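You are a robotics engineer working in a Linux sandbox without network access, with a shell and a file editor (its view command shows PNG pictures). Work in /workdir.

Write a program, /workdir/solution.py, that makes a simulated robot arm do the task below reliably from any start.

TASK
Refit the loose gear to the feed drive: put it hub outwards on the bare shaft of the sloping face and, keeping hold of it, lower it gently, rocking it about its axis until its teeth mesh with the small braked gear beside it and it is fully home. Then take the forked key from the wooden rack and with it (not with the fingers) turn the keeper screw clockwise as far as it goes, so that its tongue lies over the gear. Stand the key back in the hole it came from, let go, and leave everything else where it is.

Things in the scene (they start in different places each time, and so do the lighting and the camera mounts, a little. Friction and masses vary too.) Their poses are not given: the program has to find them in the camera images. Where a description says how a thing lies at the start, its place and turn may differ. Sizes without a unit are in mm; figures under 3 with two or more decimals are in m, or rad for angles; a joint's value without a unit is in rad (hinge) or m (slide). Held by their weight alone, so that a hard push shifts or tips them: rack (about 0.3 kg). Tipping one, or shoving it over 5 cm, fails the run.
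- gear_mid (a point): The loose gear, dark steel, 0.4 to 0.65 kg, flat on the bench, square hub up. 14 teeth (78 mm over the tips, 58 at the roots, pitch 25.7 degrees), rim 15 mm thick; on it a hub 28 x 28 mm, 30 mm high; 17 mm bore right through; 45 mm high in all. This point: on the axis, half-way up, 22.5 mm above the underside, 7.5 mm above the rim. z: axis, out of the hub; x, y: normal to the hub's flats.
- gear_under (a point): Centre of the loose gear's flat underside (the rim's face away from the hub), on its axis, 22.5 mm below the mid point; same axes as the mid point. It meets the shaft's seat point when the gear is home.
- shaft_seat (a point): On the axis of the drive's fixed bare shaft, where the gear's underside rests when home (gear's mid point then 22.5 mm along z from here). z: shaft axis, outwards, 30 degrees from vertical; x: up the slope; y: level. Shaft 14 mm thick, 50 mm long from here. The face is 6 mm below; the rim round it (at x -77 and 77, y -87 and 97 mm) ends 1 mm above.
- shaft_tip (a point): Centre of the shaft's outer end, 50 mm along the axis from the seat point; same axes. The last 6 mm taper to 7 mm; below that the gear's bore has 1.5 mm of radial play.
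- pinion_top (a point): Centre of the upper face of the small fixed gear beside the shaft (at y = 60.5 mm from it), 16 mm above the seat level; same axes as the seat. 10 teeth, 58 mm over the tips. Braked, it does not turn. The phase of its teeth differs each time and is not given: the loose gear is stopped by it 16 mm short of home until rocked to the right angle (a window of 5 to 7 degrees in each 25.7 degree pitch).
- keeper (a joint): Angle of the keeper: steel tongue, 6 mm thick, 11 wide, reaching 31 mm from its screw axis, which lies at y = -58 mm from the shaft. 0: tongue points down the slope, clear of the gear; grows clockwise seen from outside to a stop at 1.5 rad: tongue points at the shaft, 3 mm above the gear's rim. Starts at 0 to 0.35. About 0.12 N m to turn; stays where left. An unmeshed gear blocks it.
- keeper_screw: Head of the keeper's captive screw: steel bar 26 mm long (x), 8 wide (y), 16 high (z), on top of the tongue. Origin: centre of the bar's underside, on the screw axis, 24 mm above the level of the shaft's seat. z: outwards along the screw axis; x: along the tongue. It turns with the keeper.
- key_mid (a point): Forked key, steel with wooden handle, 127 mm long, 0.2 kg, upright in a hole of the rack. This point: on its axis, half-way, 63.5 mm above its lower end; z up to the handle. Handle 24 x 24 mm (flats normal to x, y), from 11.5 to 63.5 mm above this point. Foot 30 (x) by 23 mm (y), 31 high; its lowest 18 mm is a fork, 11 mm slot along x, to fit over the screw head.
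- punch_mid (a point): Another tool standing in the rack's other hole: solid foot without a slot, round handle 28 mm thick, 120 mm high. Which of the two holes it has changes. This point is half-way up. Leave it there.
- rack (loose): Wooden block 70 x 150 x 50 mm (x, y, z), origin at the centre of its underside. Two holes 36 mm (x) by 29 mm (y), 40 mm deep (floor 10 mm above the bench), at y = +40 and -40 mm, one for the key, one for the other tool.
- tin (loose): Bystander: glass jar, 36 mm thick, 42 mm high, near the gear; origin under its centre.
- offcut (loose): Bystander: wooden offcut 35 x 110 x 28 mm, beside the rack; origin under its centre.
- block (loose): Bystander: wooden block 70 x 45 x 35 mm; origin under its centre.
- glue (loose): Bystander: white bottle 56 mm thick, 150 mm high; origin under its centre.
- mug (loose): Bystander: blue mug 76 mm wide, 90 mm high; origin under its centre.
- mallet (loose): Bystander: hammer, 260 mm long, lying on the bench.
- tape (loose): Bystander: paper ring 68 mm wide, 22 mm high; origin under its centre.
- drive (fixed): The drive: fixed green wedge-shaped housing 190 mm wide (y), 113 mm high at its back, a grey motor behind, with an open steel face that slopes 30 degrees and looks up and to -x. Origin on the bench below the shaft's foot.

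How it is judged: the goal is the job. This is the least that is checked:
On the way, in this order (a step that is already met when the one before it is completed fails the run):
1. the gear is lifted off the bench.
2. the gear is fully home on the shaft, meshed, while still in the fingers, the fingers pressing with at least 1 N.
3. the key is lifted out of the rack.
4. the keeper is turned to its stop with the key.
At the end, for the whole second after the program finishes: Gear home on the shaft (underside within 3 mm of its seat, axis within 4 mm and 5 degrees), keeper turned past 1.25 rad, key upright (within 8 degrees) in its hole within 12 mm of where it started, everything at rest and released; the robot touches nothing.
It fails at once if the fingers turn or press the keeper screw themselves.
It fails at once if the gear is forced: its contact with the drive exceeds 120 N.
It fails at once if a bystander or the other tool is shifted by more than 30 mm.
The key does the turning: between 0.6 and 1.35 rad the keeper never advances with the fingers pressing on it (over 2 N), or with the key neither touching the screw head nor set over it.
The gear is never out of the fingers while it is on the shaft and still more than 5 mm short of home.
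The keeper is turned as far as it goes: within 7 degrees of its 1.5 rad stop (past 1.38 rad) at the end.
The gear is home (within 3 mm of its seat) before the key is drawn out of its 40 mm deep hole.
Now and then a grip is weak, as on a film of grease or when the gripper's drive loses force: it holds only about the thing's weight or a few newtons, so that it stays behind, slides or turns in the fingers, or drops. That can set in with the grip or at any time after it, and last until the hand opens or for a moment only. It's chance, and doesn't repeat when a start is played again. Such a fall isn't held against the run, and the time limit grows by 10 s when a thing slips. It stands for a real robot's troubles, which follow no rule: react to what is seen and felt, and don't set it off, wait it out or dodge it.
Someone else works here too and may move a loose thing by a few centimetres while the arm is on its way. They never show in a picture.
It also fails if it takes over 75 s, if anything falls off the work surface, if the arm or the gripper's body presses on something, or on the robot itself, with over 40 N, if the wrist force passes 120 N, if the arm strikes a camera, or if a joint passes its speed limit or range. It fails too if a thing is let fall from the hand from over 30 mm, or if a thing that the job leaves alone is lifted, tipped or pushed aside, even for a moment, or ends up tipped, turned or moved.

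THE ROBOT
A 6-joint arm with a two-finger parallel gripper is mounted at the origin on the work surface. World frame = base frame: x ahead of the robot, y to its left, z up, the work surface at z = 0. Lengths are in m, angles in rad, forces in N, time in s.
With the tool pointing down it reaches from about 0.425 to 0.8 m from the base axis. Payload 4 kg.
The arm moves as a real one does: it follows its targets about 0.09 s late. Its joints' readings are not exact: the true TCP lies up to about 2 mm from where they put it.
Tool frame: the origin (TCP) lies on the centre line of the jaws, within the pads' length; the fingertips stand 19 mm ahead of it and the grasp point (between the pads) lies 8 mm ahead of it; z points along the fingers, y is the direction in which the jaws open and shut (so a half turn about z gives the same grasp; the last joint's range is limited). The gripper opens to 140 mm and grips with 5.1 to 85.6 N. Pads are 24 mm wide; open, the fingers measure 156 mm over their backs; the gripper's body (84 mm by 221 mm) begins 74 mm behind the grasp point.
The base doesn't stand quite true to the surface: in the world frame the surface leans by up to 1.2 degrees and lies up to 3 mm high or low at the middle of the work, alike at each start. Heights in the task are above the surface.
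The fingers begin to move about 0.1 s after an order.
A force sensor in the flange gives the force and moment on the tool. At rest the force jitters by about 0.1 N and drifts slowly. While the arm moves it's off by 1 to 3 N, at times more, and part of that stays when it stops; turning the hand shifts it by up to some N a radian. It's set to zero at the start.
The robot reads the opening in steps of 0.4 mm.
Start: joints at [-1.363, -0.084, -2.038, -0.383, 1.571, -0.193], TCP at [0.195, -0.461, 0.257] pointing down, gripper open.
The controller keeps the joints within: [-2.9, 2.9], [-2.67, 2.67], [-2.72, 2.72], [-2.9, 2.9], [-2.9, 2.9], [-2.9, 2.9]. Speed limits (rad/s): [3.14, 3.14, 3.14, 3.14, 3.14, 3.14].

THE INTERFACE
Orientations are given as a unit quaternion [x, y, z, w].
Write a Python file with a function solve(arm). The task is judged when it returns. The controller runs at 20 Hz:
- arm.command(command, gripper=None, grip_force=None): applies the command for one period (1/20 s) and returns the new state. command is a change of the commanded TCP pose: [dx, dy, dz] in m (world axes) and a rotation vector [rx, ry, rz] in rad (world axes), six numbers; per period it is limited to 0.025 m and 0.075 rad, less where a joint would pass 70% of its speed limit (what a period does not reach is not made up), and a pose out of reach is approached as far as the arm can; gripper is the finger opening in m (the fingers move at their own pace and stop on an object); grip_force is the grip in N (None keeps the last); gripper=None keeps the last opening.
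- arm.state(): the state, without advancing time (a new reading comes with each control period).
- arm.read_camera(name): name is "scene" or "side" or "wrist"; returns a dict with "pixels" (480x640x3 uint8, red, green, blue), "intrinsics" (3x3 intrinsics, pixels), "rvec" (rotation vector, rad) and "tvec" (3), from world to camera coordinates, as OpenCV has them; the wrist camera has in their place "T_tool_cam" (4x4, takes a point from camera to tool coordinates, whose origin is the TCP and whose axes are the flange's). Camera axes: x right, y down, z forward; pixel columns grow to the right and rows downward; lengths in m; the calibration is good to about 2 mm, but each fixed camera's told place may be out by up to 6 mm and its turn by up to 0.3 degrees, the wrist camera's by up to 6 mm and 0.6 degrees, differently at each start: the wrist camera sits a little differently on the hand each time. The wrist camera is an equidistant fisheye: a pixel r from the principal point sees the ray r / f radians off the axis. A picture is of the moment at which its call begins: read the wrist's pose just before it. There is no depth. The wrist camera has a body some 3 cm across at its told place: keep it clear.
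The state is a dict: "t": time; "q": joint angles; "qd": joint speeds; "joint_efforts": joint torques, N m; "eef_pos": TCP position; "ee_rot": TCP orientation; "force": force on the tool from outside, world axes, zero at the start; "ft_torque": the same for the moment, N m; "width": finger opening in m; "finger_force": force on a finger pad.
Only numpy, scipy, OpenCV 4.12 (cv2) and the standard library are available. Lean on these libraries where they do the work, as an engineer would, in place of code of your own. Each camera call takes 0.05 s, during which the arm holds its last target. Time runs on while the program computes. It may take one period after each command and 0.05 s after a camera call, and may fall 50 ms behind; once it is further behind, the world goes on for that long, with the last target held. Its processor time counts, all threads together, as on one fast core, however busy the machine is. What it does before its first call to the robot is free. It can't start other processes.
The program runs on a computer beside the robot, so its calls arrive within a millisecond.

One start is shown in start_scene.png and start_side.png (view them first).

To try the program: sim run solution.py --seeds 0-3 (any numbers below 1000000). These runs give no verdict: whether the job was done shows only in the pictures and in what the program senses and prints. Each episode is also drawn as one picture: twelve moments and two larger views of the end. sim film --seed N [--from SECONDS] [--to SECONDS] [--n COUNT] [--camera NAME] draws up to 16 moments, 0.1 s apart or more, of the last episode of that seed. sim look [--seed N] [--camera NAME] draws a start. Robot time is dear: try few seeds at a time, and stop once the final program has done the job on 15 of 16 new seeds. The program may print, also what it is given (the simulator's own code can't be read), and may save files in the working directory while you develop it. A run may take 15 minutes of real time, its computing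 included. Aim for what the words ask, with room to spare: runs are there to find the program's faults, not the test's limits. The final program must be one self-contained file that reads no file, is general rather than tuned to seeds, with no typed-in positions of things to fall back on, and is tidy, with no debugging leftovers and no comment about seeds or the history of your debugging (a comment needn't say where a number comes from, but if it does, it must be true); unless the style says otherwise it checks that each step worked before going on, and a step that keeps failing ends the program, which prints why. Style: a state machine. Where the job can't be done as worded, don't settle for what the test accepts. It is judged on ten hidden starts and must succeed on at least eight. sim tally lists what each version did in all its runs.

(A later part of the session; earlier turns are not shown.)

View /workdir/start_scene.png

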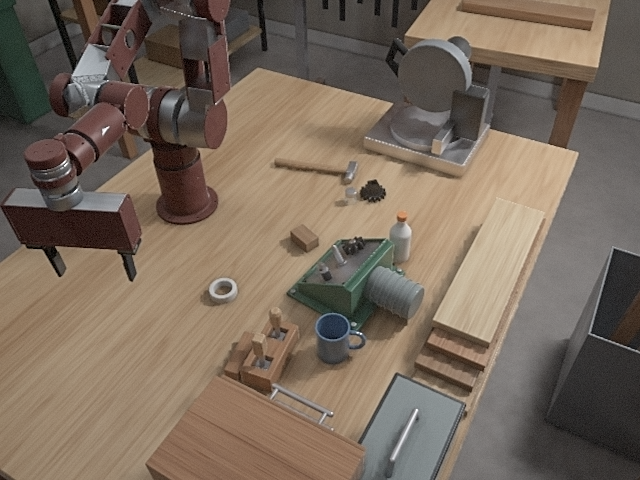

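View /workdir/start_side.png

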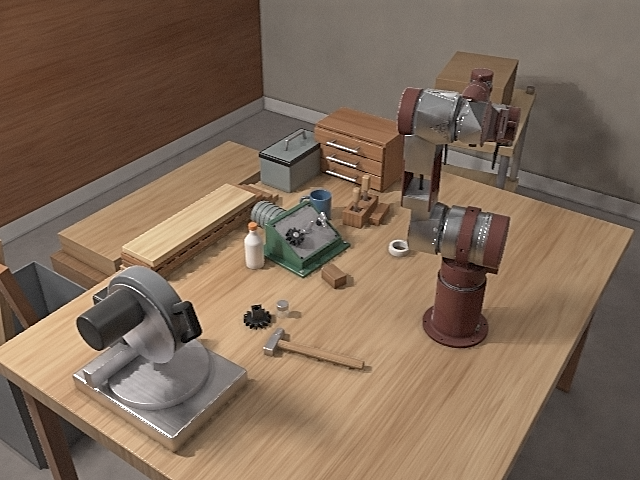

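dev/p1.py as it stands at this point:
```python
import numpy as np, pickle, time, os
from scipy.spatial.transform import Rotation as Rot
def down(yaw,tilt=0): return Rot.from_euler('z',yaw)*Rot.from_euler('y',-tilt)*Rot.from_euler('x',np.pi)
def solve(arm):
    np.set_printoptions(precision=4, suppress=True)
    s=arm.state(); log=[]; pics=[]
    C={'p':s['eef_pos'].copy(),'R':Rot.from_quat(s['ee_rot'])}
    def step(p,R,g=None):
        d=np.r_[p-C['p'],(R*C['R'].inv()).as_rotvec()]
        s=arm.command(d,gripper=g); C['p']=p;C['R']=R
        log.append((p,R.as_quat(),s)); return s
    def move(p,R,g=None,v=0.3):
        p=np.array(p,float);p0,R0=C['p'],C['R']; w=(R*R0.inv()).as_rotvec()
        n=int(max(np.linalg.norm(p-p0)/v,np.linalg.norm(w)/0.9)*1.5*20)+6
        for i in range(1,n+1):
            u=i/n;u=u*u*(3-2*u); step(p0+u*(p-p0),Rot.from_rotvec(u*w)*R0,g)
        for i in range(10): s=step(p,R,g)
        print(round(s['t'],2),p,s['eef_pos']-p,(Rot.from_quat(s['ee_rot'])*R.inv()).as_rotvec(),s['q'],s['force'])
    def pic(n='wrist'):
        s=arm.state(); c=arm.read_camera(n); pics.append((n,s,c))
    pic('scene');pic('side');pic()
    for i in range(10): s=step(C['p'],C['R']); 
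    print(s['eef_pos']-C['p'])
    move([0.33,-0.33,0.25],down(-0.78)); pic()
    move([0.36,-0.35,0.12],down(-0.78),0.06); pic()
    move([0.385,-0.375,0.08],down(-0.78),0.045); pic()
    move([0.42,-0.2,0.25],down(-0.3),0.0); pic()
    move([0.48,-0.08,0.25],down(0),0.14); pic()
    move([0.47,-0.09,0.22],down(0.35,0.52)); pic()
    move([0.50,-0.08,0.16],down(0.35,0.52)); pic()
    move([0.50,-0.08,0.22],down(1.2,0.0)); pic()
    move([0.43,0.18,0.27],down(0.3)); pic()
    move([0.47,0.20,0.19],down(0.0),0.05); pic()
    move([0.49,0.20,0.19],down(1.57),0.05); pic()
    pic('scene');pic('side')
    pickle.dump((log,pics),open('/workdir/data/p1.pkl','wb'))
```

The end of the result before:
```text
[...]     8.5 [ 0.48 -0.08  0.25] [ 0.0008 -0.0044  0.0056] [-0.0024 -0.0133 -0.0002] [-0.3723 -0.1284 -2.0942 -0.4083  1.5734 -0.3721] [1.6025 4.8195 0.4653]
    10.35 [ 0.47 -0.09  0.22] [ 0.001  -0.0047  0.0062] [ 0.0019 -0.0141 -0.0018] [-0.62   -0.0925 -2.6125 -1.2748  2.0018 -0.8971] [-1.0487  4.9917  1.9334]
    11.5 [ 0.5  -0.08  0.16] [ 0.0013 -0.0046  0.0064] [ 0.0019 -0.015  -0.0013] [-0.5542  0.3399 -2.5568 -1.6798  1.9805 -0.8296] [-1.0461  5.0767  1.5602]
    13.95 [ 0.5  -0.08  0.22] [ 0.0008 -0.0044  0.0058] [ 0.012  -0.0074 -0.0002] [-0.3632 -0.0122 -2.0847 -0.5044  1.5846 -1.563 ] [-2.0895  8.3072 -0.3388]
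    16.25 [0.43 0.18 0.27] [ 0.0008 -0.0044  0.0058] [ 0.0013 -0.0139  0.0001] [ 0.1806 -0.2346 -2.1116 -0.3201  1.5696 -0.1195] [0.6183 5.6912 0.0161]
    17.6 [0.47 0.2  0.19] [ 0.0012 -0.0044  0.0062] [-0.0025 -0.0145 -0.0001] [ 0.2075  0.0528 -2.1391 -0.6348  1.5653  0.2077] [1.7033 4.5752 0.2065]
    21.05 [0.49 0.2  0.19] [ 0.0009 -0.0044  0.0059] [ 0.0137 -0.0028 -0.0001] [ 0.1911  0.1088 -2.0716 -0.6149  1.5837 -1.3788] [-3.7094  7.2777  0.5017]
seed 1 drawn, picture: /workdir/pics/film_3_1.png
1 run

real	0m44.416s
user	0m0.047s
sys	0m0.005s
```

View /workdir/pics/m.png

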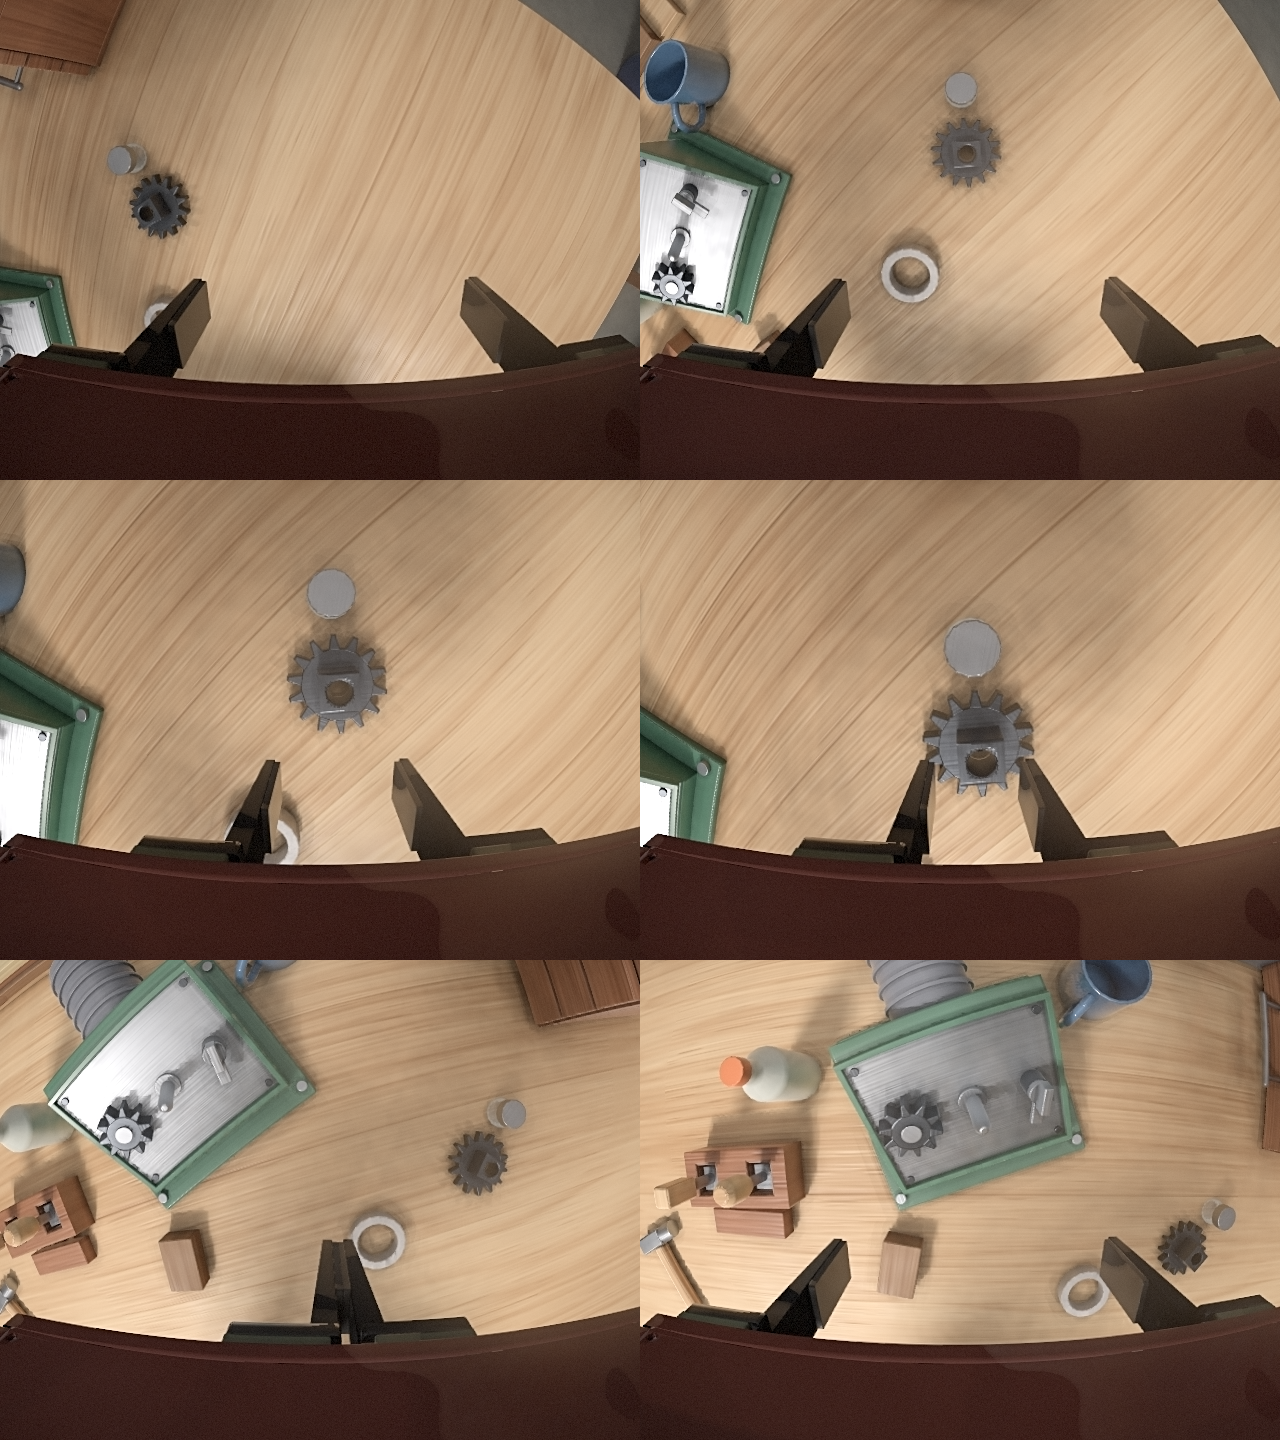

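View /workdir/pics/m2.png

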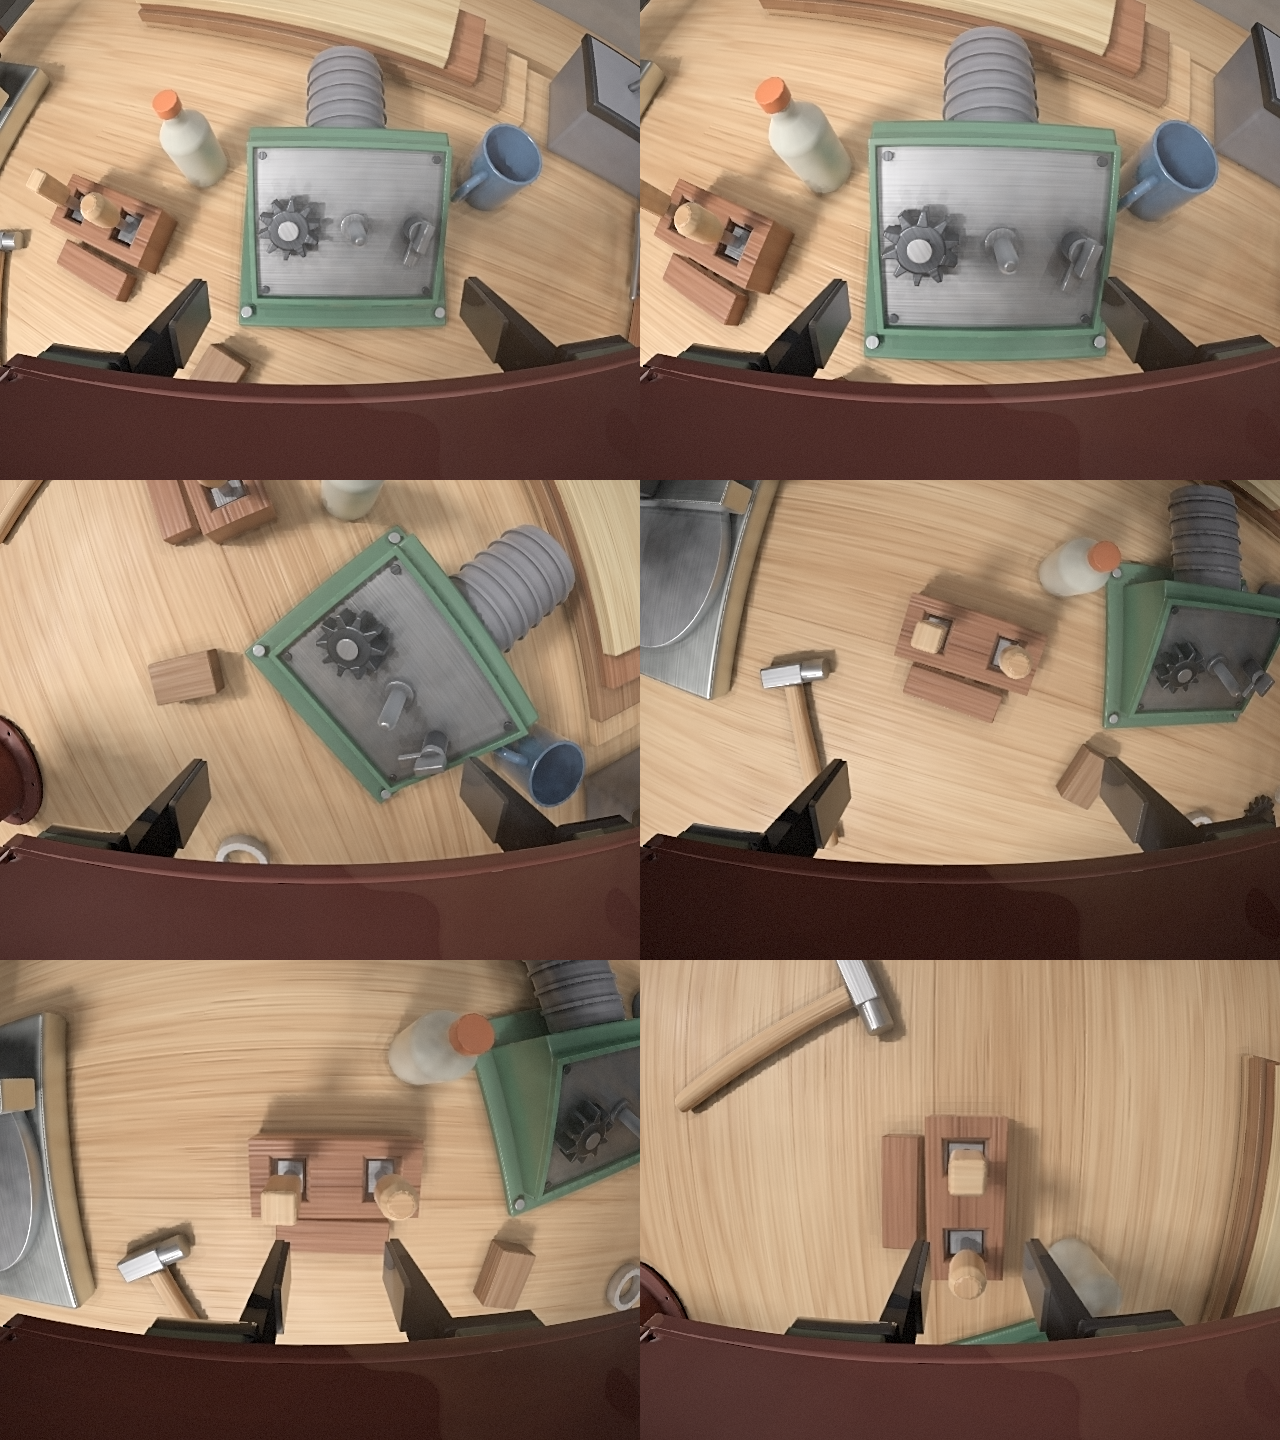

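```bash
cd /workdir; cat > dev/kin.py <<'E'
import pickle,numpy as np
from scipy.spatial.transform import Rotation as Rot
from scipy.optimize import least_squares
np.set_printoptions(precision=4,suppress=True,linewidth=200)
log,pics=pickle.load(open('data/p1.pkl','rb'))
for p,q,s in log[5:50]: print(round(s['t'],2),p,(s['eef_pos']-p)*1000,(Rot.from_quat(s['ee_rot'])*Rot.from_quat(q).inv()).as_rotvec(),s['force'],s['ft_torque'],round(s['width'],4))
print()
for p,q,s in log[44:80]: print(round(s['t'],2),round(s['width'],4),s['finger_force'],end=' | ')
Q=np.array([s['q'] for _,_,s in log]);P=np.array([s['eef_pos'] for _,_,s in log]);RR=Rot.from_quat([s['ee_rot'] for _,_,s in log])
F=np.array([s['force'] for _,_,s in log]);M=np.array([s['ft_torque'] for _,_,s in log])
print()
for n,s,c in pics: 
    R=Rot.from_quat(s['ee_rot']).as_matrix(); print(s['force'],R.T@s['force'],R.T@s['ft_torque'])
def fk(x,Q):
    W=x[:18].reshape(6,3);W=W/np.linalg.norm(W,axis=1)[:,None];A=x[18:36].reshape(6,3)
    p=np.tile(x[36:39],(len(Q),1));R=Rot.from_rotvec(np.tile(x[39:42],(len(Q),1)))
    for i in range(5,-1,-1):
        r=Rot.from_rotvec(Q[:,i:i+1]*W[i]);p=r.apply(p-A[i])+A[i];R=r*R
    return p,R
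best=None
rng=np.random.default_rng(0)
for t in range(12):
    x0=np.r_[0,0,1,np.array([[0,1,0],[0,1,0],[0,1,0],[0,0,1],[0,1,0]]).ravel()*rng.choice([-1,1],5).repeat(3)+rng.normal(0,.1,15),rng.normal(0,.1,18),0,.2,.8,rng.normal(0,1,3)]
    def res(x):
        p,R=fk(x,Q[::4]);return np.r_[(p-P[::4]).ravel(),(R*RR[::4].inv()).as_rotvec().ravel()*.3,1e-5*x[18:36]]
    r=least_squares(res,x0,max_nfev=60)
    if best is None or r.cost<best.cost: best=r
x=best.x;W=x[:18].reshape(6,3);print(best.cost,W/np.linalg.norm(W,axis=1)[:,None],x[18:36].reshape(6,3),x[36:39],Rot.from_rotvec(x[39:]).as_matrix(),sep='\n')
E
python3 dev/kin.py
```

View /workdir/pics/film_3_1.png

```text
0.45 [ 0.1937 -0.4561  0.2516] [-0.0208 -0.0003 -0.0158] [ 0.  0. -0.] [-0.1701  0.1064  0.2267] [ 0.0048 -0.0019 -0.0053] 0.1405
0.5 [ 0.1937 -0.4561  0.2516] [-0.0136 -0.0042 -0.0032] [ 0.  0. -0.] [0.0153 0.1166 0.212 ] [ 0.0036  0.0053 -0.001 ] 0.1405
0.55 [ 0.1937 -0.4561  0.2516] [-0.0126 -0.0024 -0.0054] [ 0.  0. -0.] [-0.1351  0.1285  0.2775] [-0.0037  0.005  -0.0047] 0.1405
0.6 [ 0.1937 -0.4561  0.2516] [-0.0206 -0.0015 -0.0098] [ 0.  0. -0.] [-0.1205 -0.011   0.087 ] [ 0.0029  0.0034 -0.0033] 0.1405
0.65 [ 0.1937 -0.4561  0.2516] [-0.0203 -0.0003 -0.0126] [ 0.  0. -0.] [-0.0503  0.1387  0.0117] [0.0015 0.001  0.0011] 0.1405
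0.7 [ 0.1944 -0.4555  0.2516] [-0.7097 -0.6349  0.0045] [ 0.0001  0.     -0.002 ] [-0.0577  0.2358 -0.079 ] [-0.0071  0.0007 -0.0063] 0.1405
0.75 [ 0.1964 -0.4537  0.2516] [-2.6083 -2.3796  0.1693] [-0.      0.0003 -0.0074] [-0.8153  0.1658 -1.0408] [-0.0307  0.0655  0.0043] 0.1405
0.8 [ 0.1996 -0.4507  0.2516] [-4.5768 -4.7812  0.9317] [-0.0014  0.0002 -0.0132] [-1.2391 -0.8161 -0.3655] [-0.0545  0.0878 -0.0057] 0.1405
0.85 [ 0.2038 -0.4468  0.2515] [-6.0684 -7.2668  2.1927] [-0.0042 -0.0005 -0.0178] [-1.1589 -1.0018 -0.051 ] [-0.0688  0.0602 -0.0029] 0.1405
0.9 [ 0.209  -0.442   0.2514] [-7.3525 -9.3974  3.3169] [-0.0067 -0.0011 -0.022 ] [-0.6791 -0.0677  0.3777] [-0.055   0.061   0.0016] 0.1405
0.95 [ 0.215  -0.4364  0.2514] [ -8.4376 -11.001    4.0298] [-0.0082 -0.0016 -0.0254] [-0.4696 -0.1052  0.1382] [-0.0354  0.0583 -0.0024] 0.1405
1.0 [ 0.2218 -0.4302  0.2513] [ -9.3291 -12.2158   4.4728] [-0.009  -0.0019 -0.0282] [-0.5015 -0.7377  1.2782] [-0.0282  0.0502 -0.0055] 0.1405
1.05 [ 0.2291 -0.4234  0.2512] [-10.0332 -13.207    4.835 ] [-0.0096 -0.0024 -0.0305] [-1.2938 -0.4903  1.2075] [-0.0123  0.0371 -0.0006] 0.1405
1.1 [ 0.2369 -0.4162  0.2511] [-10.6661 -13.9392   5.0403] [-0.0099 -0.0028 -0.0325] [-1.3826  0.0455 -0.1185] [-0.0104  0.0356  0.0008] 0.1405
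1.15 [ 0.245  -0.4087  0.251 ] [-11.216  -14.4262   5.0623] [-0.0097 -0.0031 -0.0341] [-1.4094 -0.5658 -1.7395] [0.0036 0.0243 0.0036] 0.1405
1.2 [ 0.2534 -0.4009  0.2509] [-11.5939 -14.7422   5.0733] [-0.0096 -0.0034 -0.0351] [ 0.1474  0.3578 -0.5682] [0.0061 0.0139 0.0034] 0.1405
1.25 [ 0.2619 -0.3931  0.2508] [-11.8033 -14.933    5.1291] [-0.0096 -0.0037 -0.0357] [0.3578 0.5417 0.3354] [0.0106 0.012  0.0096] 0.1405
1.3 [ 0.2704 -0.3852  0.2507] [-11.842  -14.9679   5.1957] [-0.0096 -0.0041 -0.0358] [-0.2038  0.6737  2.019 ] [0.0189 0.008  0.0146] 0.1405
1.35 [ 0.2787 -0.3775  0.2506] [-11.7094 -14.8339   5.2476] [-0.0096 -0.0044 -0.0354] [0.345  0.74   0.6409] [0.0357 0.0064 0.0076] 0.1405
1.4 [ 0.2869 -0.3699  0.2505] [-11.4011 -14.521    5.2779] [-0.0095 -0.0048 -0.0344] [ 1.6787  1.2996 -0.4929] [ 0.0377 -0.0045  0.0151] 0.1405
1.45 [ 0.2947 -0.3627  0.2504] [-10.9247 -14.0395   5.2906] [-0.0094 -0.0051 -0.033 ] [ 2.4631  2.1681 -0.6059] [ 0.0459 -0.0116  0.0202] 0.1405
1.5 [ 0.302  -0.3559  0.2503] [-10.264  -13.3973   5.3064] [-0.0094 -0.0055 -0.031 ] [ 0.8507  1.1309 -0.3177] [ 0.0576 -0.0192  0.0148] 0.1405
1.55 [ 0.3087 -0.3497  0.2503] [ -9.4194 -12.5724   5.2986] [-0.0093 -0.0058 -0.0285] [0.9697 2.1726 0.2347] [ 0.0603 -0.0268  0.0253] 0.1405
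1.6 [ 0.3147 -0.3441  0.2502] [ -8.3982 -11.5841   5.2882] [-0.0093 -0.0061 -0.0255] [ 0.3902  3.2037 -1.2821] [ 0.0653 -0.018   0.0248] 0.1405
1.65 [ 0.3199 -0.3393  0.2501] [ -7.1979 -10.43     5.27  ] [-0.0092 -0.0064 -0.0219] [ 0.4808  3.145  -0.3361] [ 0.0723 -0.0277  0.0221] 0.1405
1.7 [ 0.3241 -0.3354  0.2501] [-5.8109 -9.1024  5.2364] [-0.0091 -0.0067 -0.0177] [ 0.5312  1.1432 -0.3424] [ 0.0729 -0.0376  0.0346] 0.1405
1.75 [ 0.3273 -0.3325  0.25  ] [-4.229  -7.6595  5.2282] [-0.0092 -0.007  -0.013 ] [ 1.0589  2.233  -0.601 ] [ 0.0951 -0.0497  0.0264] 0.1405
1.8 [ 0.3293 -0.3306  0.25  ] [-2.5181 -6.2579  5.4497] [-0.0098 -0.0075 -0.0082] [0.7244 2.8032 0.7285] [ 0.1076 -0.0457  0.0154] 0.1405
1.85 [ 0.33 -0.33  0.25] [-0.5745 -4.7939  5.8628] [-0.0108 -0.0083 -0.0029] [1.939  2.4317 1.5965] [ 0.0937 -0.0589  0.033 ] 0.1405
1.9 [ 0.33 -0.33  0.25] [ 0.7244 -3.7002  5.9166] [-0.0112 -0.0086  0.0006] [2.1174 2.0044 0.7463] [ 0.0868 -0.0529  0.0299] 0.1405
1.95 [ 0.33 -0.33  0.25] [ 0.828  -3.5142  5.6296] [-0.0108 -0.008   0.001 ] [1.7085 1.8003 0.1408] [ 0.0621 -0.0171  0.0339] 0.1405
2.0 [ 0.33 -0.33  0.25] [ 0.5954 -3.7001  5.3977] [-0.0107 -0.0072  0.0006] [0.9161 1.2049 0.2691] [0.0106 0.044  0.0304] 0.1405
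2.05 [ 0.33 -0.33  0.25] [ 0.7516 -3.7272  5.4263] [-0.0107 -0.0074  0.0007] [1.3591 1.8739 0.4937] [ 0.0496 -0.0024  0.034 ] 0.1405
2.1 [ 0.33 -0.33  0.25] [ 0.753  -3.9779  5.5839] [-0.0111 -0.0076  0.0004] [1.1551 1.5032 0.4546] [0.0359 0.0137 0.0262] 0.1405
2.15 [ 0.33 -0.33  0.25] [ 0.7534 -4.1561  5.6829] [-0.0113 -0.0077  0.0002] [0.9687 1.5113 0.1022] [0.0319 0.0108 0.0301] 0.1405
2.2 [ 0.33 -0.33  0.25] [ 0.7795 -4.2238  5.7186] [-0.0113 -0.0077  0.0001] [ 1.1294  1.4138 -0.0515] [0.0409 0.0061 0.0265] 0.1405
2.25 [ 0.33 -0.33  0.25] [ 0.7613 -4.2978  5.7298] [-0.0113 -0.0077 -0.0001] [1.126  1.4102 0.0096] [0.0413 0.0155 0.0192] 0.1405
2.3 [ 0.33 -0.33  0.25] [ 0.7785 -4.3308  5.7441] [-0.0113 -0.0077 -0.0001] [ 1.276   1.6467 -0.0208] [0.0519 0.0045 0.0225] 0.1405
2.35 [ 0.33 -0.33  0.25] [ 0.7841 -4.3641  5.7606] [-0.0114 -0.0078 -0.0001] [1.0694 1.5031 0.0018] [0.0391 0.0087 0.0347] 0.1405
2.45 [ 0.3302 -0.3302  0.249 ] [ 0.5877 -4.2785  6.8521] [-0.0116 -0.0079 -0.0002] [ 0.8608  1.7011 -0.0034] [0.0595 0.0231 0.0238] 0.1405
2.5 [ 0.3309 -0.3306  0.246 ] [ 0.2818 -4.282   9.8882] [-0.0129 -0.0088 -0.0002] [0.8996 2.3406 0.1872] [0.0874 0.0283 0.0237] 0.1405
2.55 [ 0.332  -0.3313  0.2413] [-0.0149 -4.7753 13.927 ] [-0.0158 -0.0106 -0.0008] [0.7    2.0057 1.3863] [0.0428 0.0369 0.0295] 0.1358
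2.6 [ 0.3334 -0.3323  0.2351] [-0.4457 -4.8341 16.8473] [-0.0171 -0.0114 -0.0011] [0.4932 2.188  2.0866] [0.0356 0.0168 0.0364] 0.1267
2.65 [ 0.3351 -0.3334  0.2277] [-1.0891 -4.2648 18.339 ] [-0.0159 -0.0107 -0.0011] [1.2853 2.1035 1.9359] [0.0523 0.0239 0.0229] 0.1162
2.7 [ 0.3371 -0.3347  0.2193] [-1.677  -3.8105 19.5169] [-0.0148 -0.01   -0.0012] [0.8496 1.0078 1.6163] [0.0594 0.0339 0.0329] 0.1053

2.45 0.1405 0.0 | 2.5 0.1405 0.0 | 2.55 0.1358 0.0 | 2.6 0.1267 0.0 | 2.65 0.1162 0.0 | 2.7 0.1053 0.0 | 2.75 0.0944 0.0 | 2.8 0.0831 0.0 | 2.85 0.0722 0.0 | 2.9 0.0643 0.0 | 2.95 0.0613 0.0 | 3.0 0.0606 0.0 | 3.05 0.0603 0.0 | 3.1 0.0599 0.0 | 3.15 0.0599 0.0 | 3.2 0.0599 0.0 | 3.25 0.0599 0.0 | 3.3 0.0599 0.0 | 3.35 0.0599 0.0 | 3.4 0.0599 0.0 | 3.45 0.0599 0.0 | 3.5 0.0599 0.0 | 3.55 0.0599 0.0 | 3.6 0.0599 0.0 | 3.65 0.0599 0.0 | 3.7 0.0599 0.0 | 3.75 0.0599 0.0 | 3.8 0.0599 0.0 | 3.85 0.0599 0.0 | 3.95 0.0599 0.0 | 4.0 0.0599 0.0 | 4.05 0.0552 0.0 | 4.1 0.0486 0.0 | 4.15 0.0465 0.0 | 4.2 0.0454 0.0 | 4.25 0.045 0.0 | 
[0. 0. 0.] [0. 0. 0.] [-0.0014 -0.0073 -0.0023]
[-0.1233 -0.0062  0.1011] [-0.0437  0.1158 -0.1009] [-0.0054 -0.0103 -0.0023]
[0.1401 0.0273 0.0432] [ 0.0288 -0.1398 -0.0433] [ 0.0045 -0.0018  0.0081]
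[1.0694 1.5031 0.0018] [-0.297  -1.8206 -0.0107] [ 0.0222 -0.0336 -0.0345]
[ 1.3635  2.2044 -0.5558] [-0.5891 -2.5275  0.5401] [ 0.0235 -0.0424 -0.0388]
[1.0265 1.4084 0.4521] [-0.2543 -1.7219 -0.4605] [ 0.0187 -0.0308 -0.0286]
[2.0676 3.6845 0.1521] [ 0.8888 -4.1304 -0.1517] [ 0.0443 -0.0212 -0.0766]
[1.6025 4.8195 0.4653] [ 1.6078 -4.8186 -0.4557] [ 0.0506  0.0012 -0.0859]
[-1.0487  4.9917  1.9334] [ 1.6093 -5.0441 -1.3122] [ 0.0466 -0.6327 -0.0776]
[-1.0461  5.0767  1.5602] [ 1.4502 -5.1234 -0.9743] [ 0.0549 -0.6372 -0.0696]
[-2.0895  8.3072 -0.3388] [ 6.9792 -4.9601  0.4227] [ 0.0453  0.0401 -0.1149]
[0.6183 5.6912 0.0161] [ 2.2734 -5.254   0.0001] [ 0.0533  0.0077 -0.0868]
[1.7033 4.5752 0.2065] [ 1.7055 -4.575  -0.1935] [ 0.044  -0.0024 -0.0835]
[-3.7094  7.2777  0.5017] [ 7.2807 -3.7145 -0.4121] [ 0.0224  0.0579 -0.0909]
[-3.7716  7.2274  0.4681] [ 7.23   -3.7767 -0.3793] [ 0.0318  0.0554 -0.0865]
[-3.7359  7.2399  0.2781] [ 7.2399 -3.7416 -0.1889] [ 0.0288  0.055  -0.0842]
1.3420166128023843e-10
[[ 0. -0.  1.]
 [-0.  1.  0.]
 [ 0. -1. -0.]
 [-0.  1.  0.]
 [ 0. -0.  1.]
 [ 0. -1. -0.]]
[[ 0.      0.      0.    ]
 [ 0.     -0.      0.3015]
 [ 0.     -0.      0.6171]
 [ 0.      0.      0.9299]
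 [-0.      0.0957 -0.    ]
 [ 0.     -0.      1.1569]]
[ 0.     -0.1458  1.1569]
[[ 0. -1.  0.]
 [-0. -0. -1.]
 [ 1.  0. -0.]]
```

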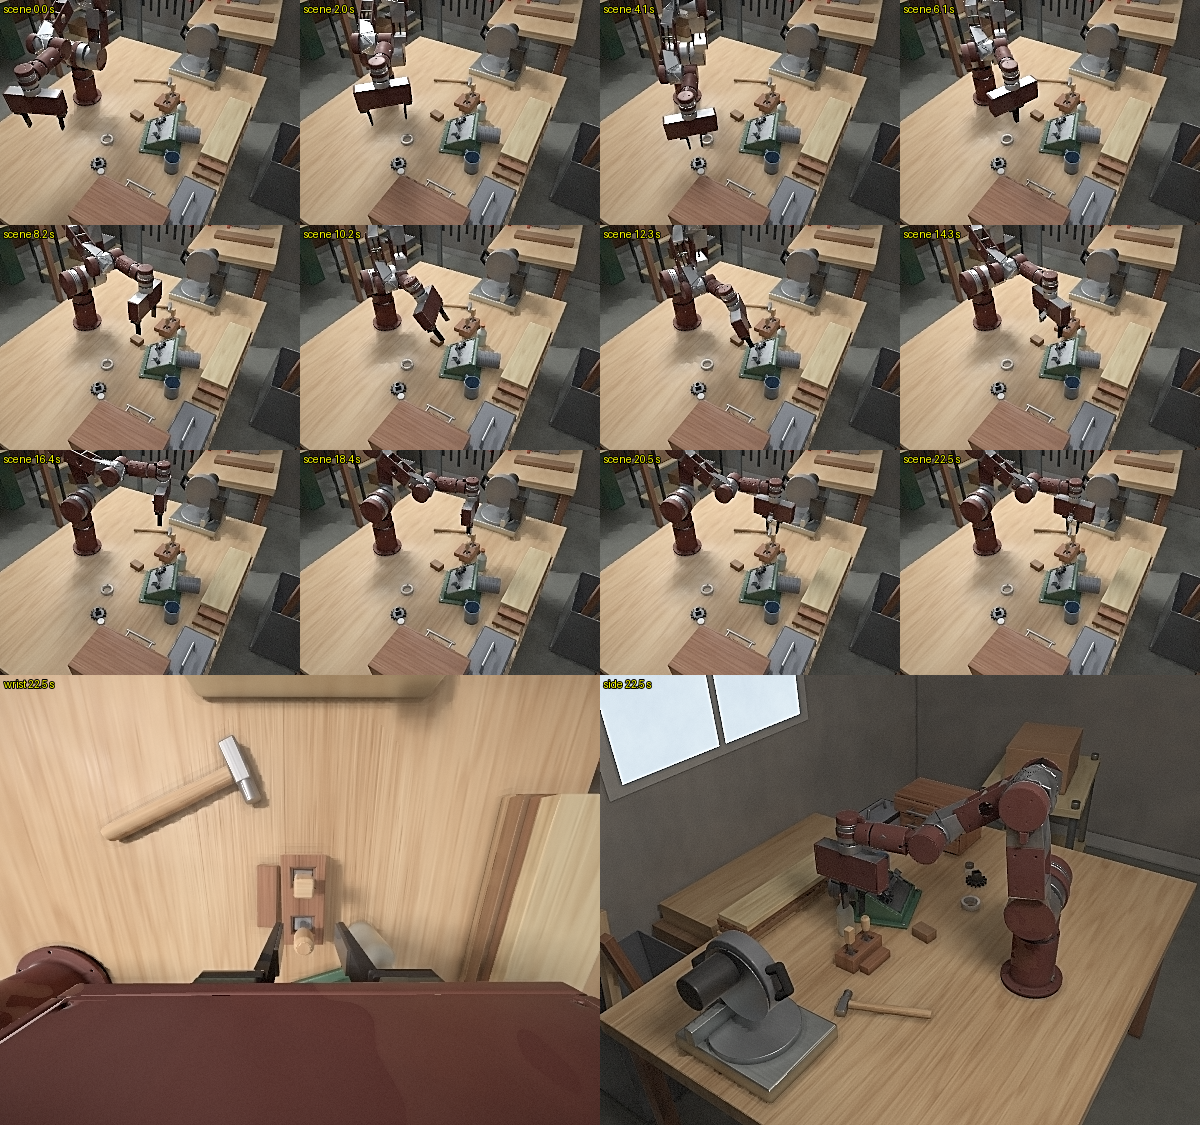

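```bash
cd /workdir; python3 - <<'E'
import pickle,cv2,numpy as np
log,pics=pickle.load(open('/workdir/data/p1.pkl','rb'))
im=[c['pixels'][...,::-1] for n,s,c in pics if n=='wrist']
def z(i,x,y,w=160,g=1):
    a=cv2.resize(im[i][y:y+w,x:x+w],(640,640),interpolation=cv2.INTER_CUBIC); return (255*(a/255.)**g).astype('u1')
cv2.imwrite('pics/m.png',np.vstack([np.hstack([z(3,260,190),z(7,400,190,120)]),np.hstack([z(1,100,260,130,.5),z(1,440,260,130,.5)])]))
cv2.imwrite('pics/m2.png',np.vstack([np.hstack([z(7,220,110,280),z(10,240,140,190)]),np.hstack([z(11,230,150,200),z(7,230,180,170)])]))
E
```

View /workdir/pics/m.png

View /workdir/pics/m2.png

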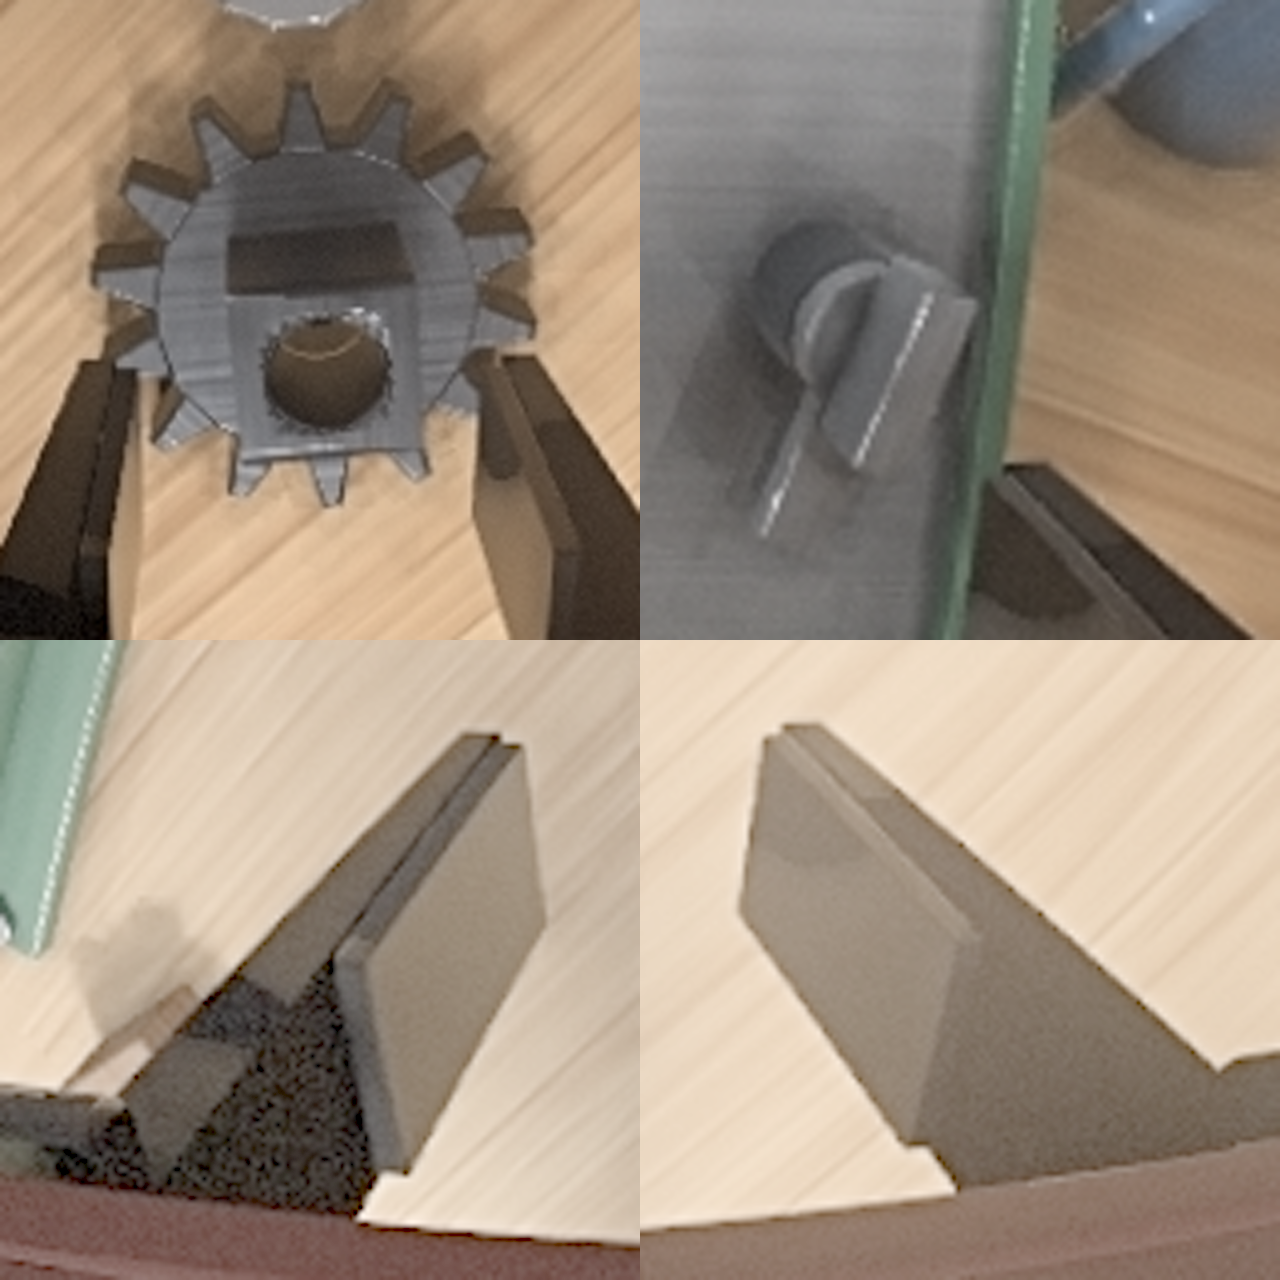

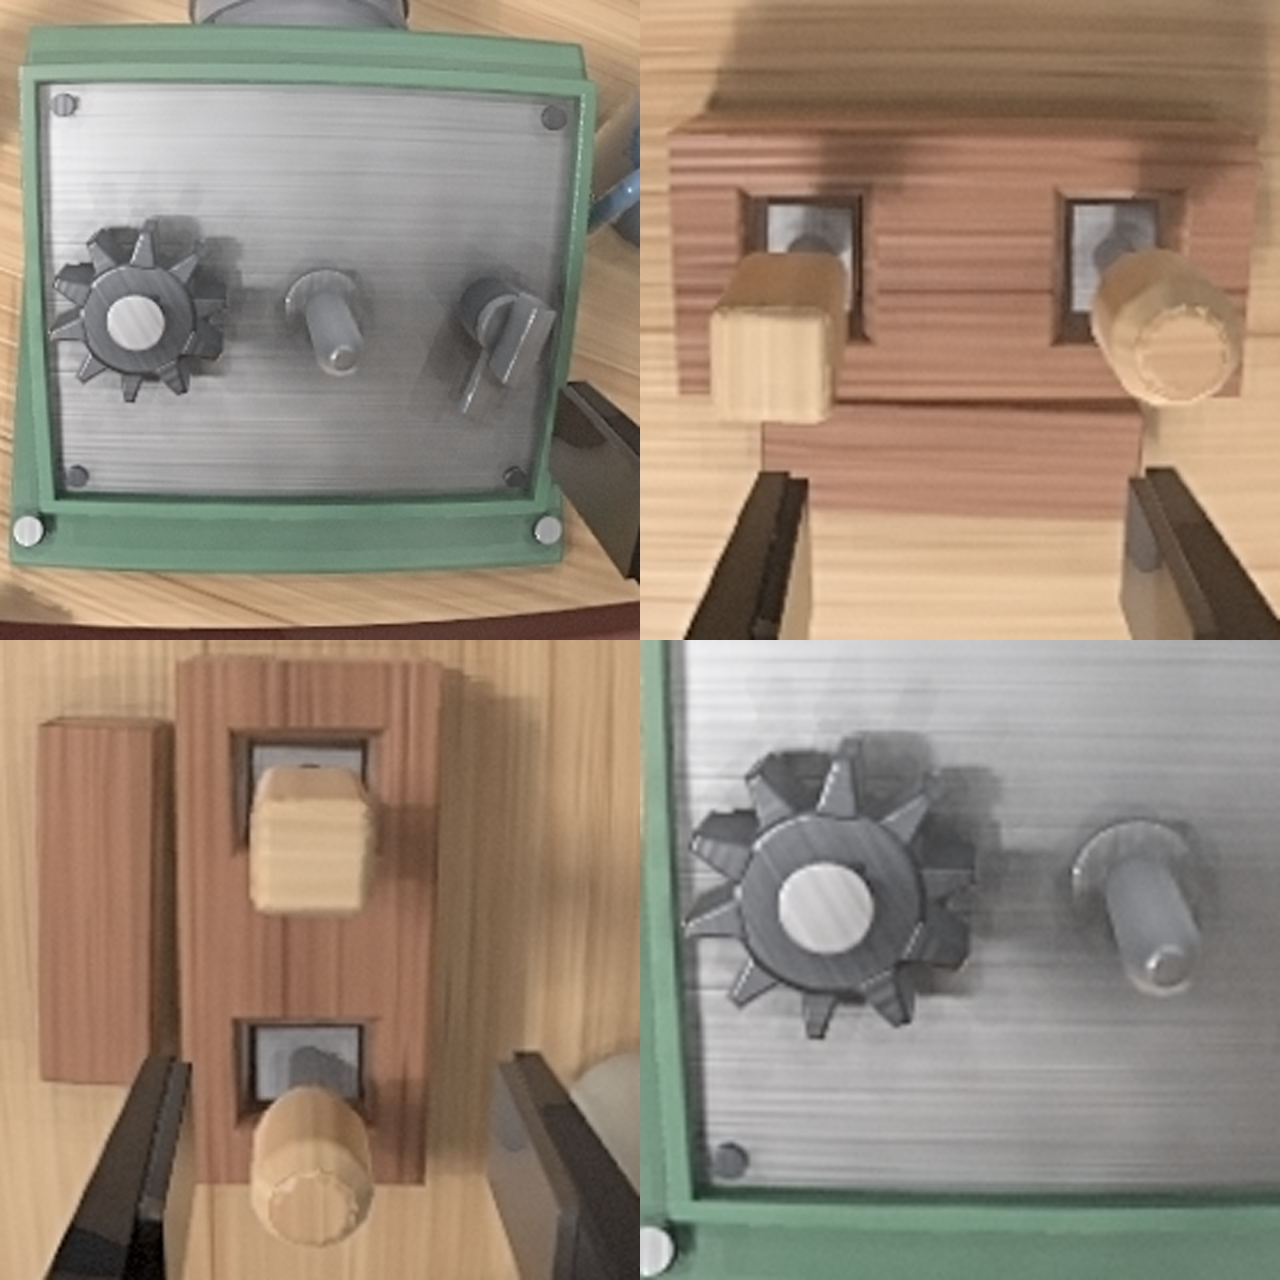

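```bash
cd /workdir; cat > dev/vis.py <<'E'
import cv2, numpy as np
from scipy.optimize import least_squares
from scipy.spatial.transform import Rotation
MM=1e-3
def pose(pos=(0,0,0), rotvec=(0,0,0)):
    T=np.eye(4); T[:3,:3]=cv2.Rodrigues(np.asarray(rotvec,float))[0]; T[:3,3]=pos; return T
def nudge(d): return pose(d[:3],d[3:6])
def apply(T,P): return P@T[...,:3,:3].swapaxes(-1,-2)+T[...,None,:3,3]
inv=np.linalg.inv
def tool_pose(s):
    T=np.eye(4);T[:3,:3]=Rotation.from_quat(s['ee_rot']).as_matrix();T[:3,3]=s['eef_pos'];return T
def fisheye(K,P):
    r=np.hypot(P[...,0],P[...,1])+1e-12
    return P[...,:2]*(K[0,0]*np.arctan2(r,P[...,2])/r)[...,None]+K[:2,2]
def ray(K,uv):
    d=(np.asarray(uv,float)-K[:2,2])/K[0,0]; th=np.linalg.norm(d,axis=-1,keepdims=True)
    return np.concatenate([d/th*np.sin(th),np.cos(th)],-1)
E
cat > dev/fing.py <<'E'
import sys; sys.path.insert(0,'dev')
from vis import *; import pickle
np.set_printoptions(precision=2,suppress=True,linewidth=200)
log,pics=pickle.load(open('data/p1.pkl','rb'))
W=[(s,c) for n,s,c in pics if n=='wrist']
out=[]
for i in (1,10):
  s,c=W[i];K=c['intrinsics'];X=c['T_tool_cam'];w=s['width']/2; print(X,w)
  im=(255*(c['pixels'][...,::-1]/255.)**.5).astype('u1')
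  row=[]
  for sg in (-1,1):
    P=np.array([[12e-3,sg*w,.019],[-12e-3,sg*w,.019],[-12e-3,sg*w,-.019],[12e-3,sg*w,-.019]])
    uv=fisheye(K,apply(inv(X),P)); x0=int(uv[0,0])-(100 if sg<0 else 25);y0=265
    z=cv2.resize(im[y0:y0+128,x0:x0+128],None,fx=5,fy=5,interpolation=cv2.INTER_CUBIC)
    cv2.polylines(z,[((uv-[x0,y0]+.5)*5).astype(int)],True,(0,0,255)); row.append(z); print(x0,y0,uv)
  out.append(np.hstack(row))
cv2.imwrite('pics/m.png',np.vstack(out))
E
python3 dev/fing.py
```

View /workdir/pics/m.png

```text
[[-0.   -0.96 -0.28  0.08]
 [ 1.   -0.   -0.   -0.01]
 [ 0.   -0.28  0.96 -0.16]
 [ 0.    0.    0.    1.  ]] 0.0702405
115 265 [[215.57 272.89]
 [219.91 312.39]
 [201.1  348.45]
 [194.06 303.47]]
446 265 [[471.03 271.69]
 [465.19 310.21]
 [490.65 344.19]
 [499.81 300.56]]
[[-0.   -0.96 -0.28  0.08]
 [ 1.   -0.   -0.   -0.01]
 [ 0.   -0.28  0.96 -0.16]
 [ 0.    0.    0.    1.  ]] 0.025047
198 265 [[298.69 273.73]
 [299.65 314.1 ]
 [295.56 352.09]
 [293.96 305.9 ]]
367 265 [[392.98 273.25]
 [389.92 313.23]
 [403.43 350.32]
 [408.52 304.67]]
```

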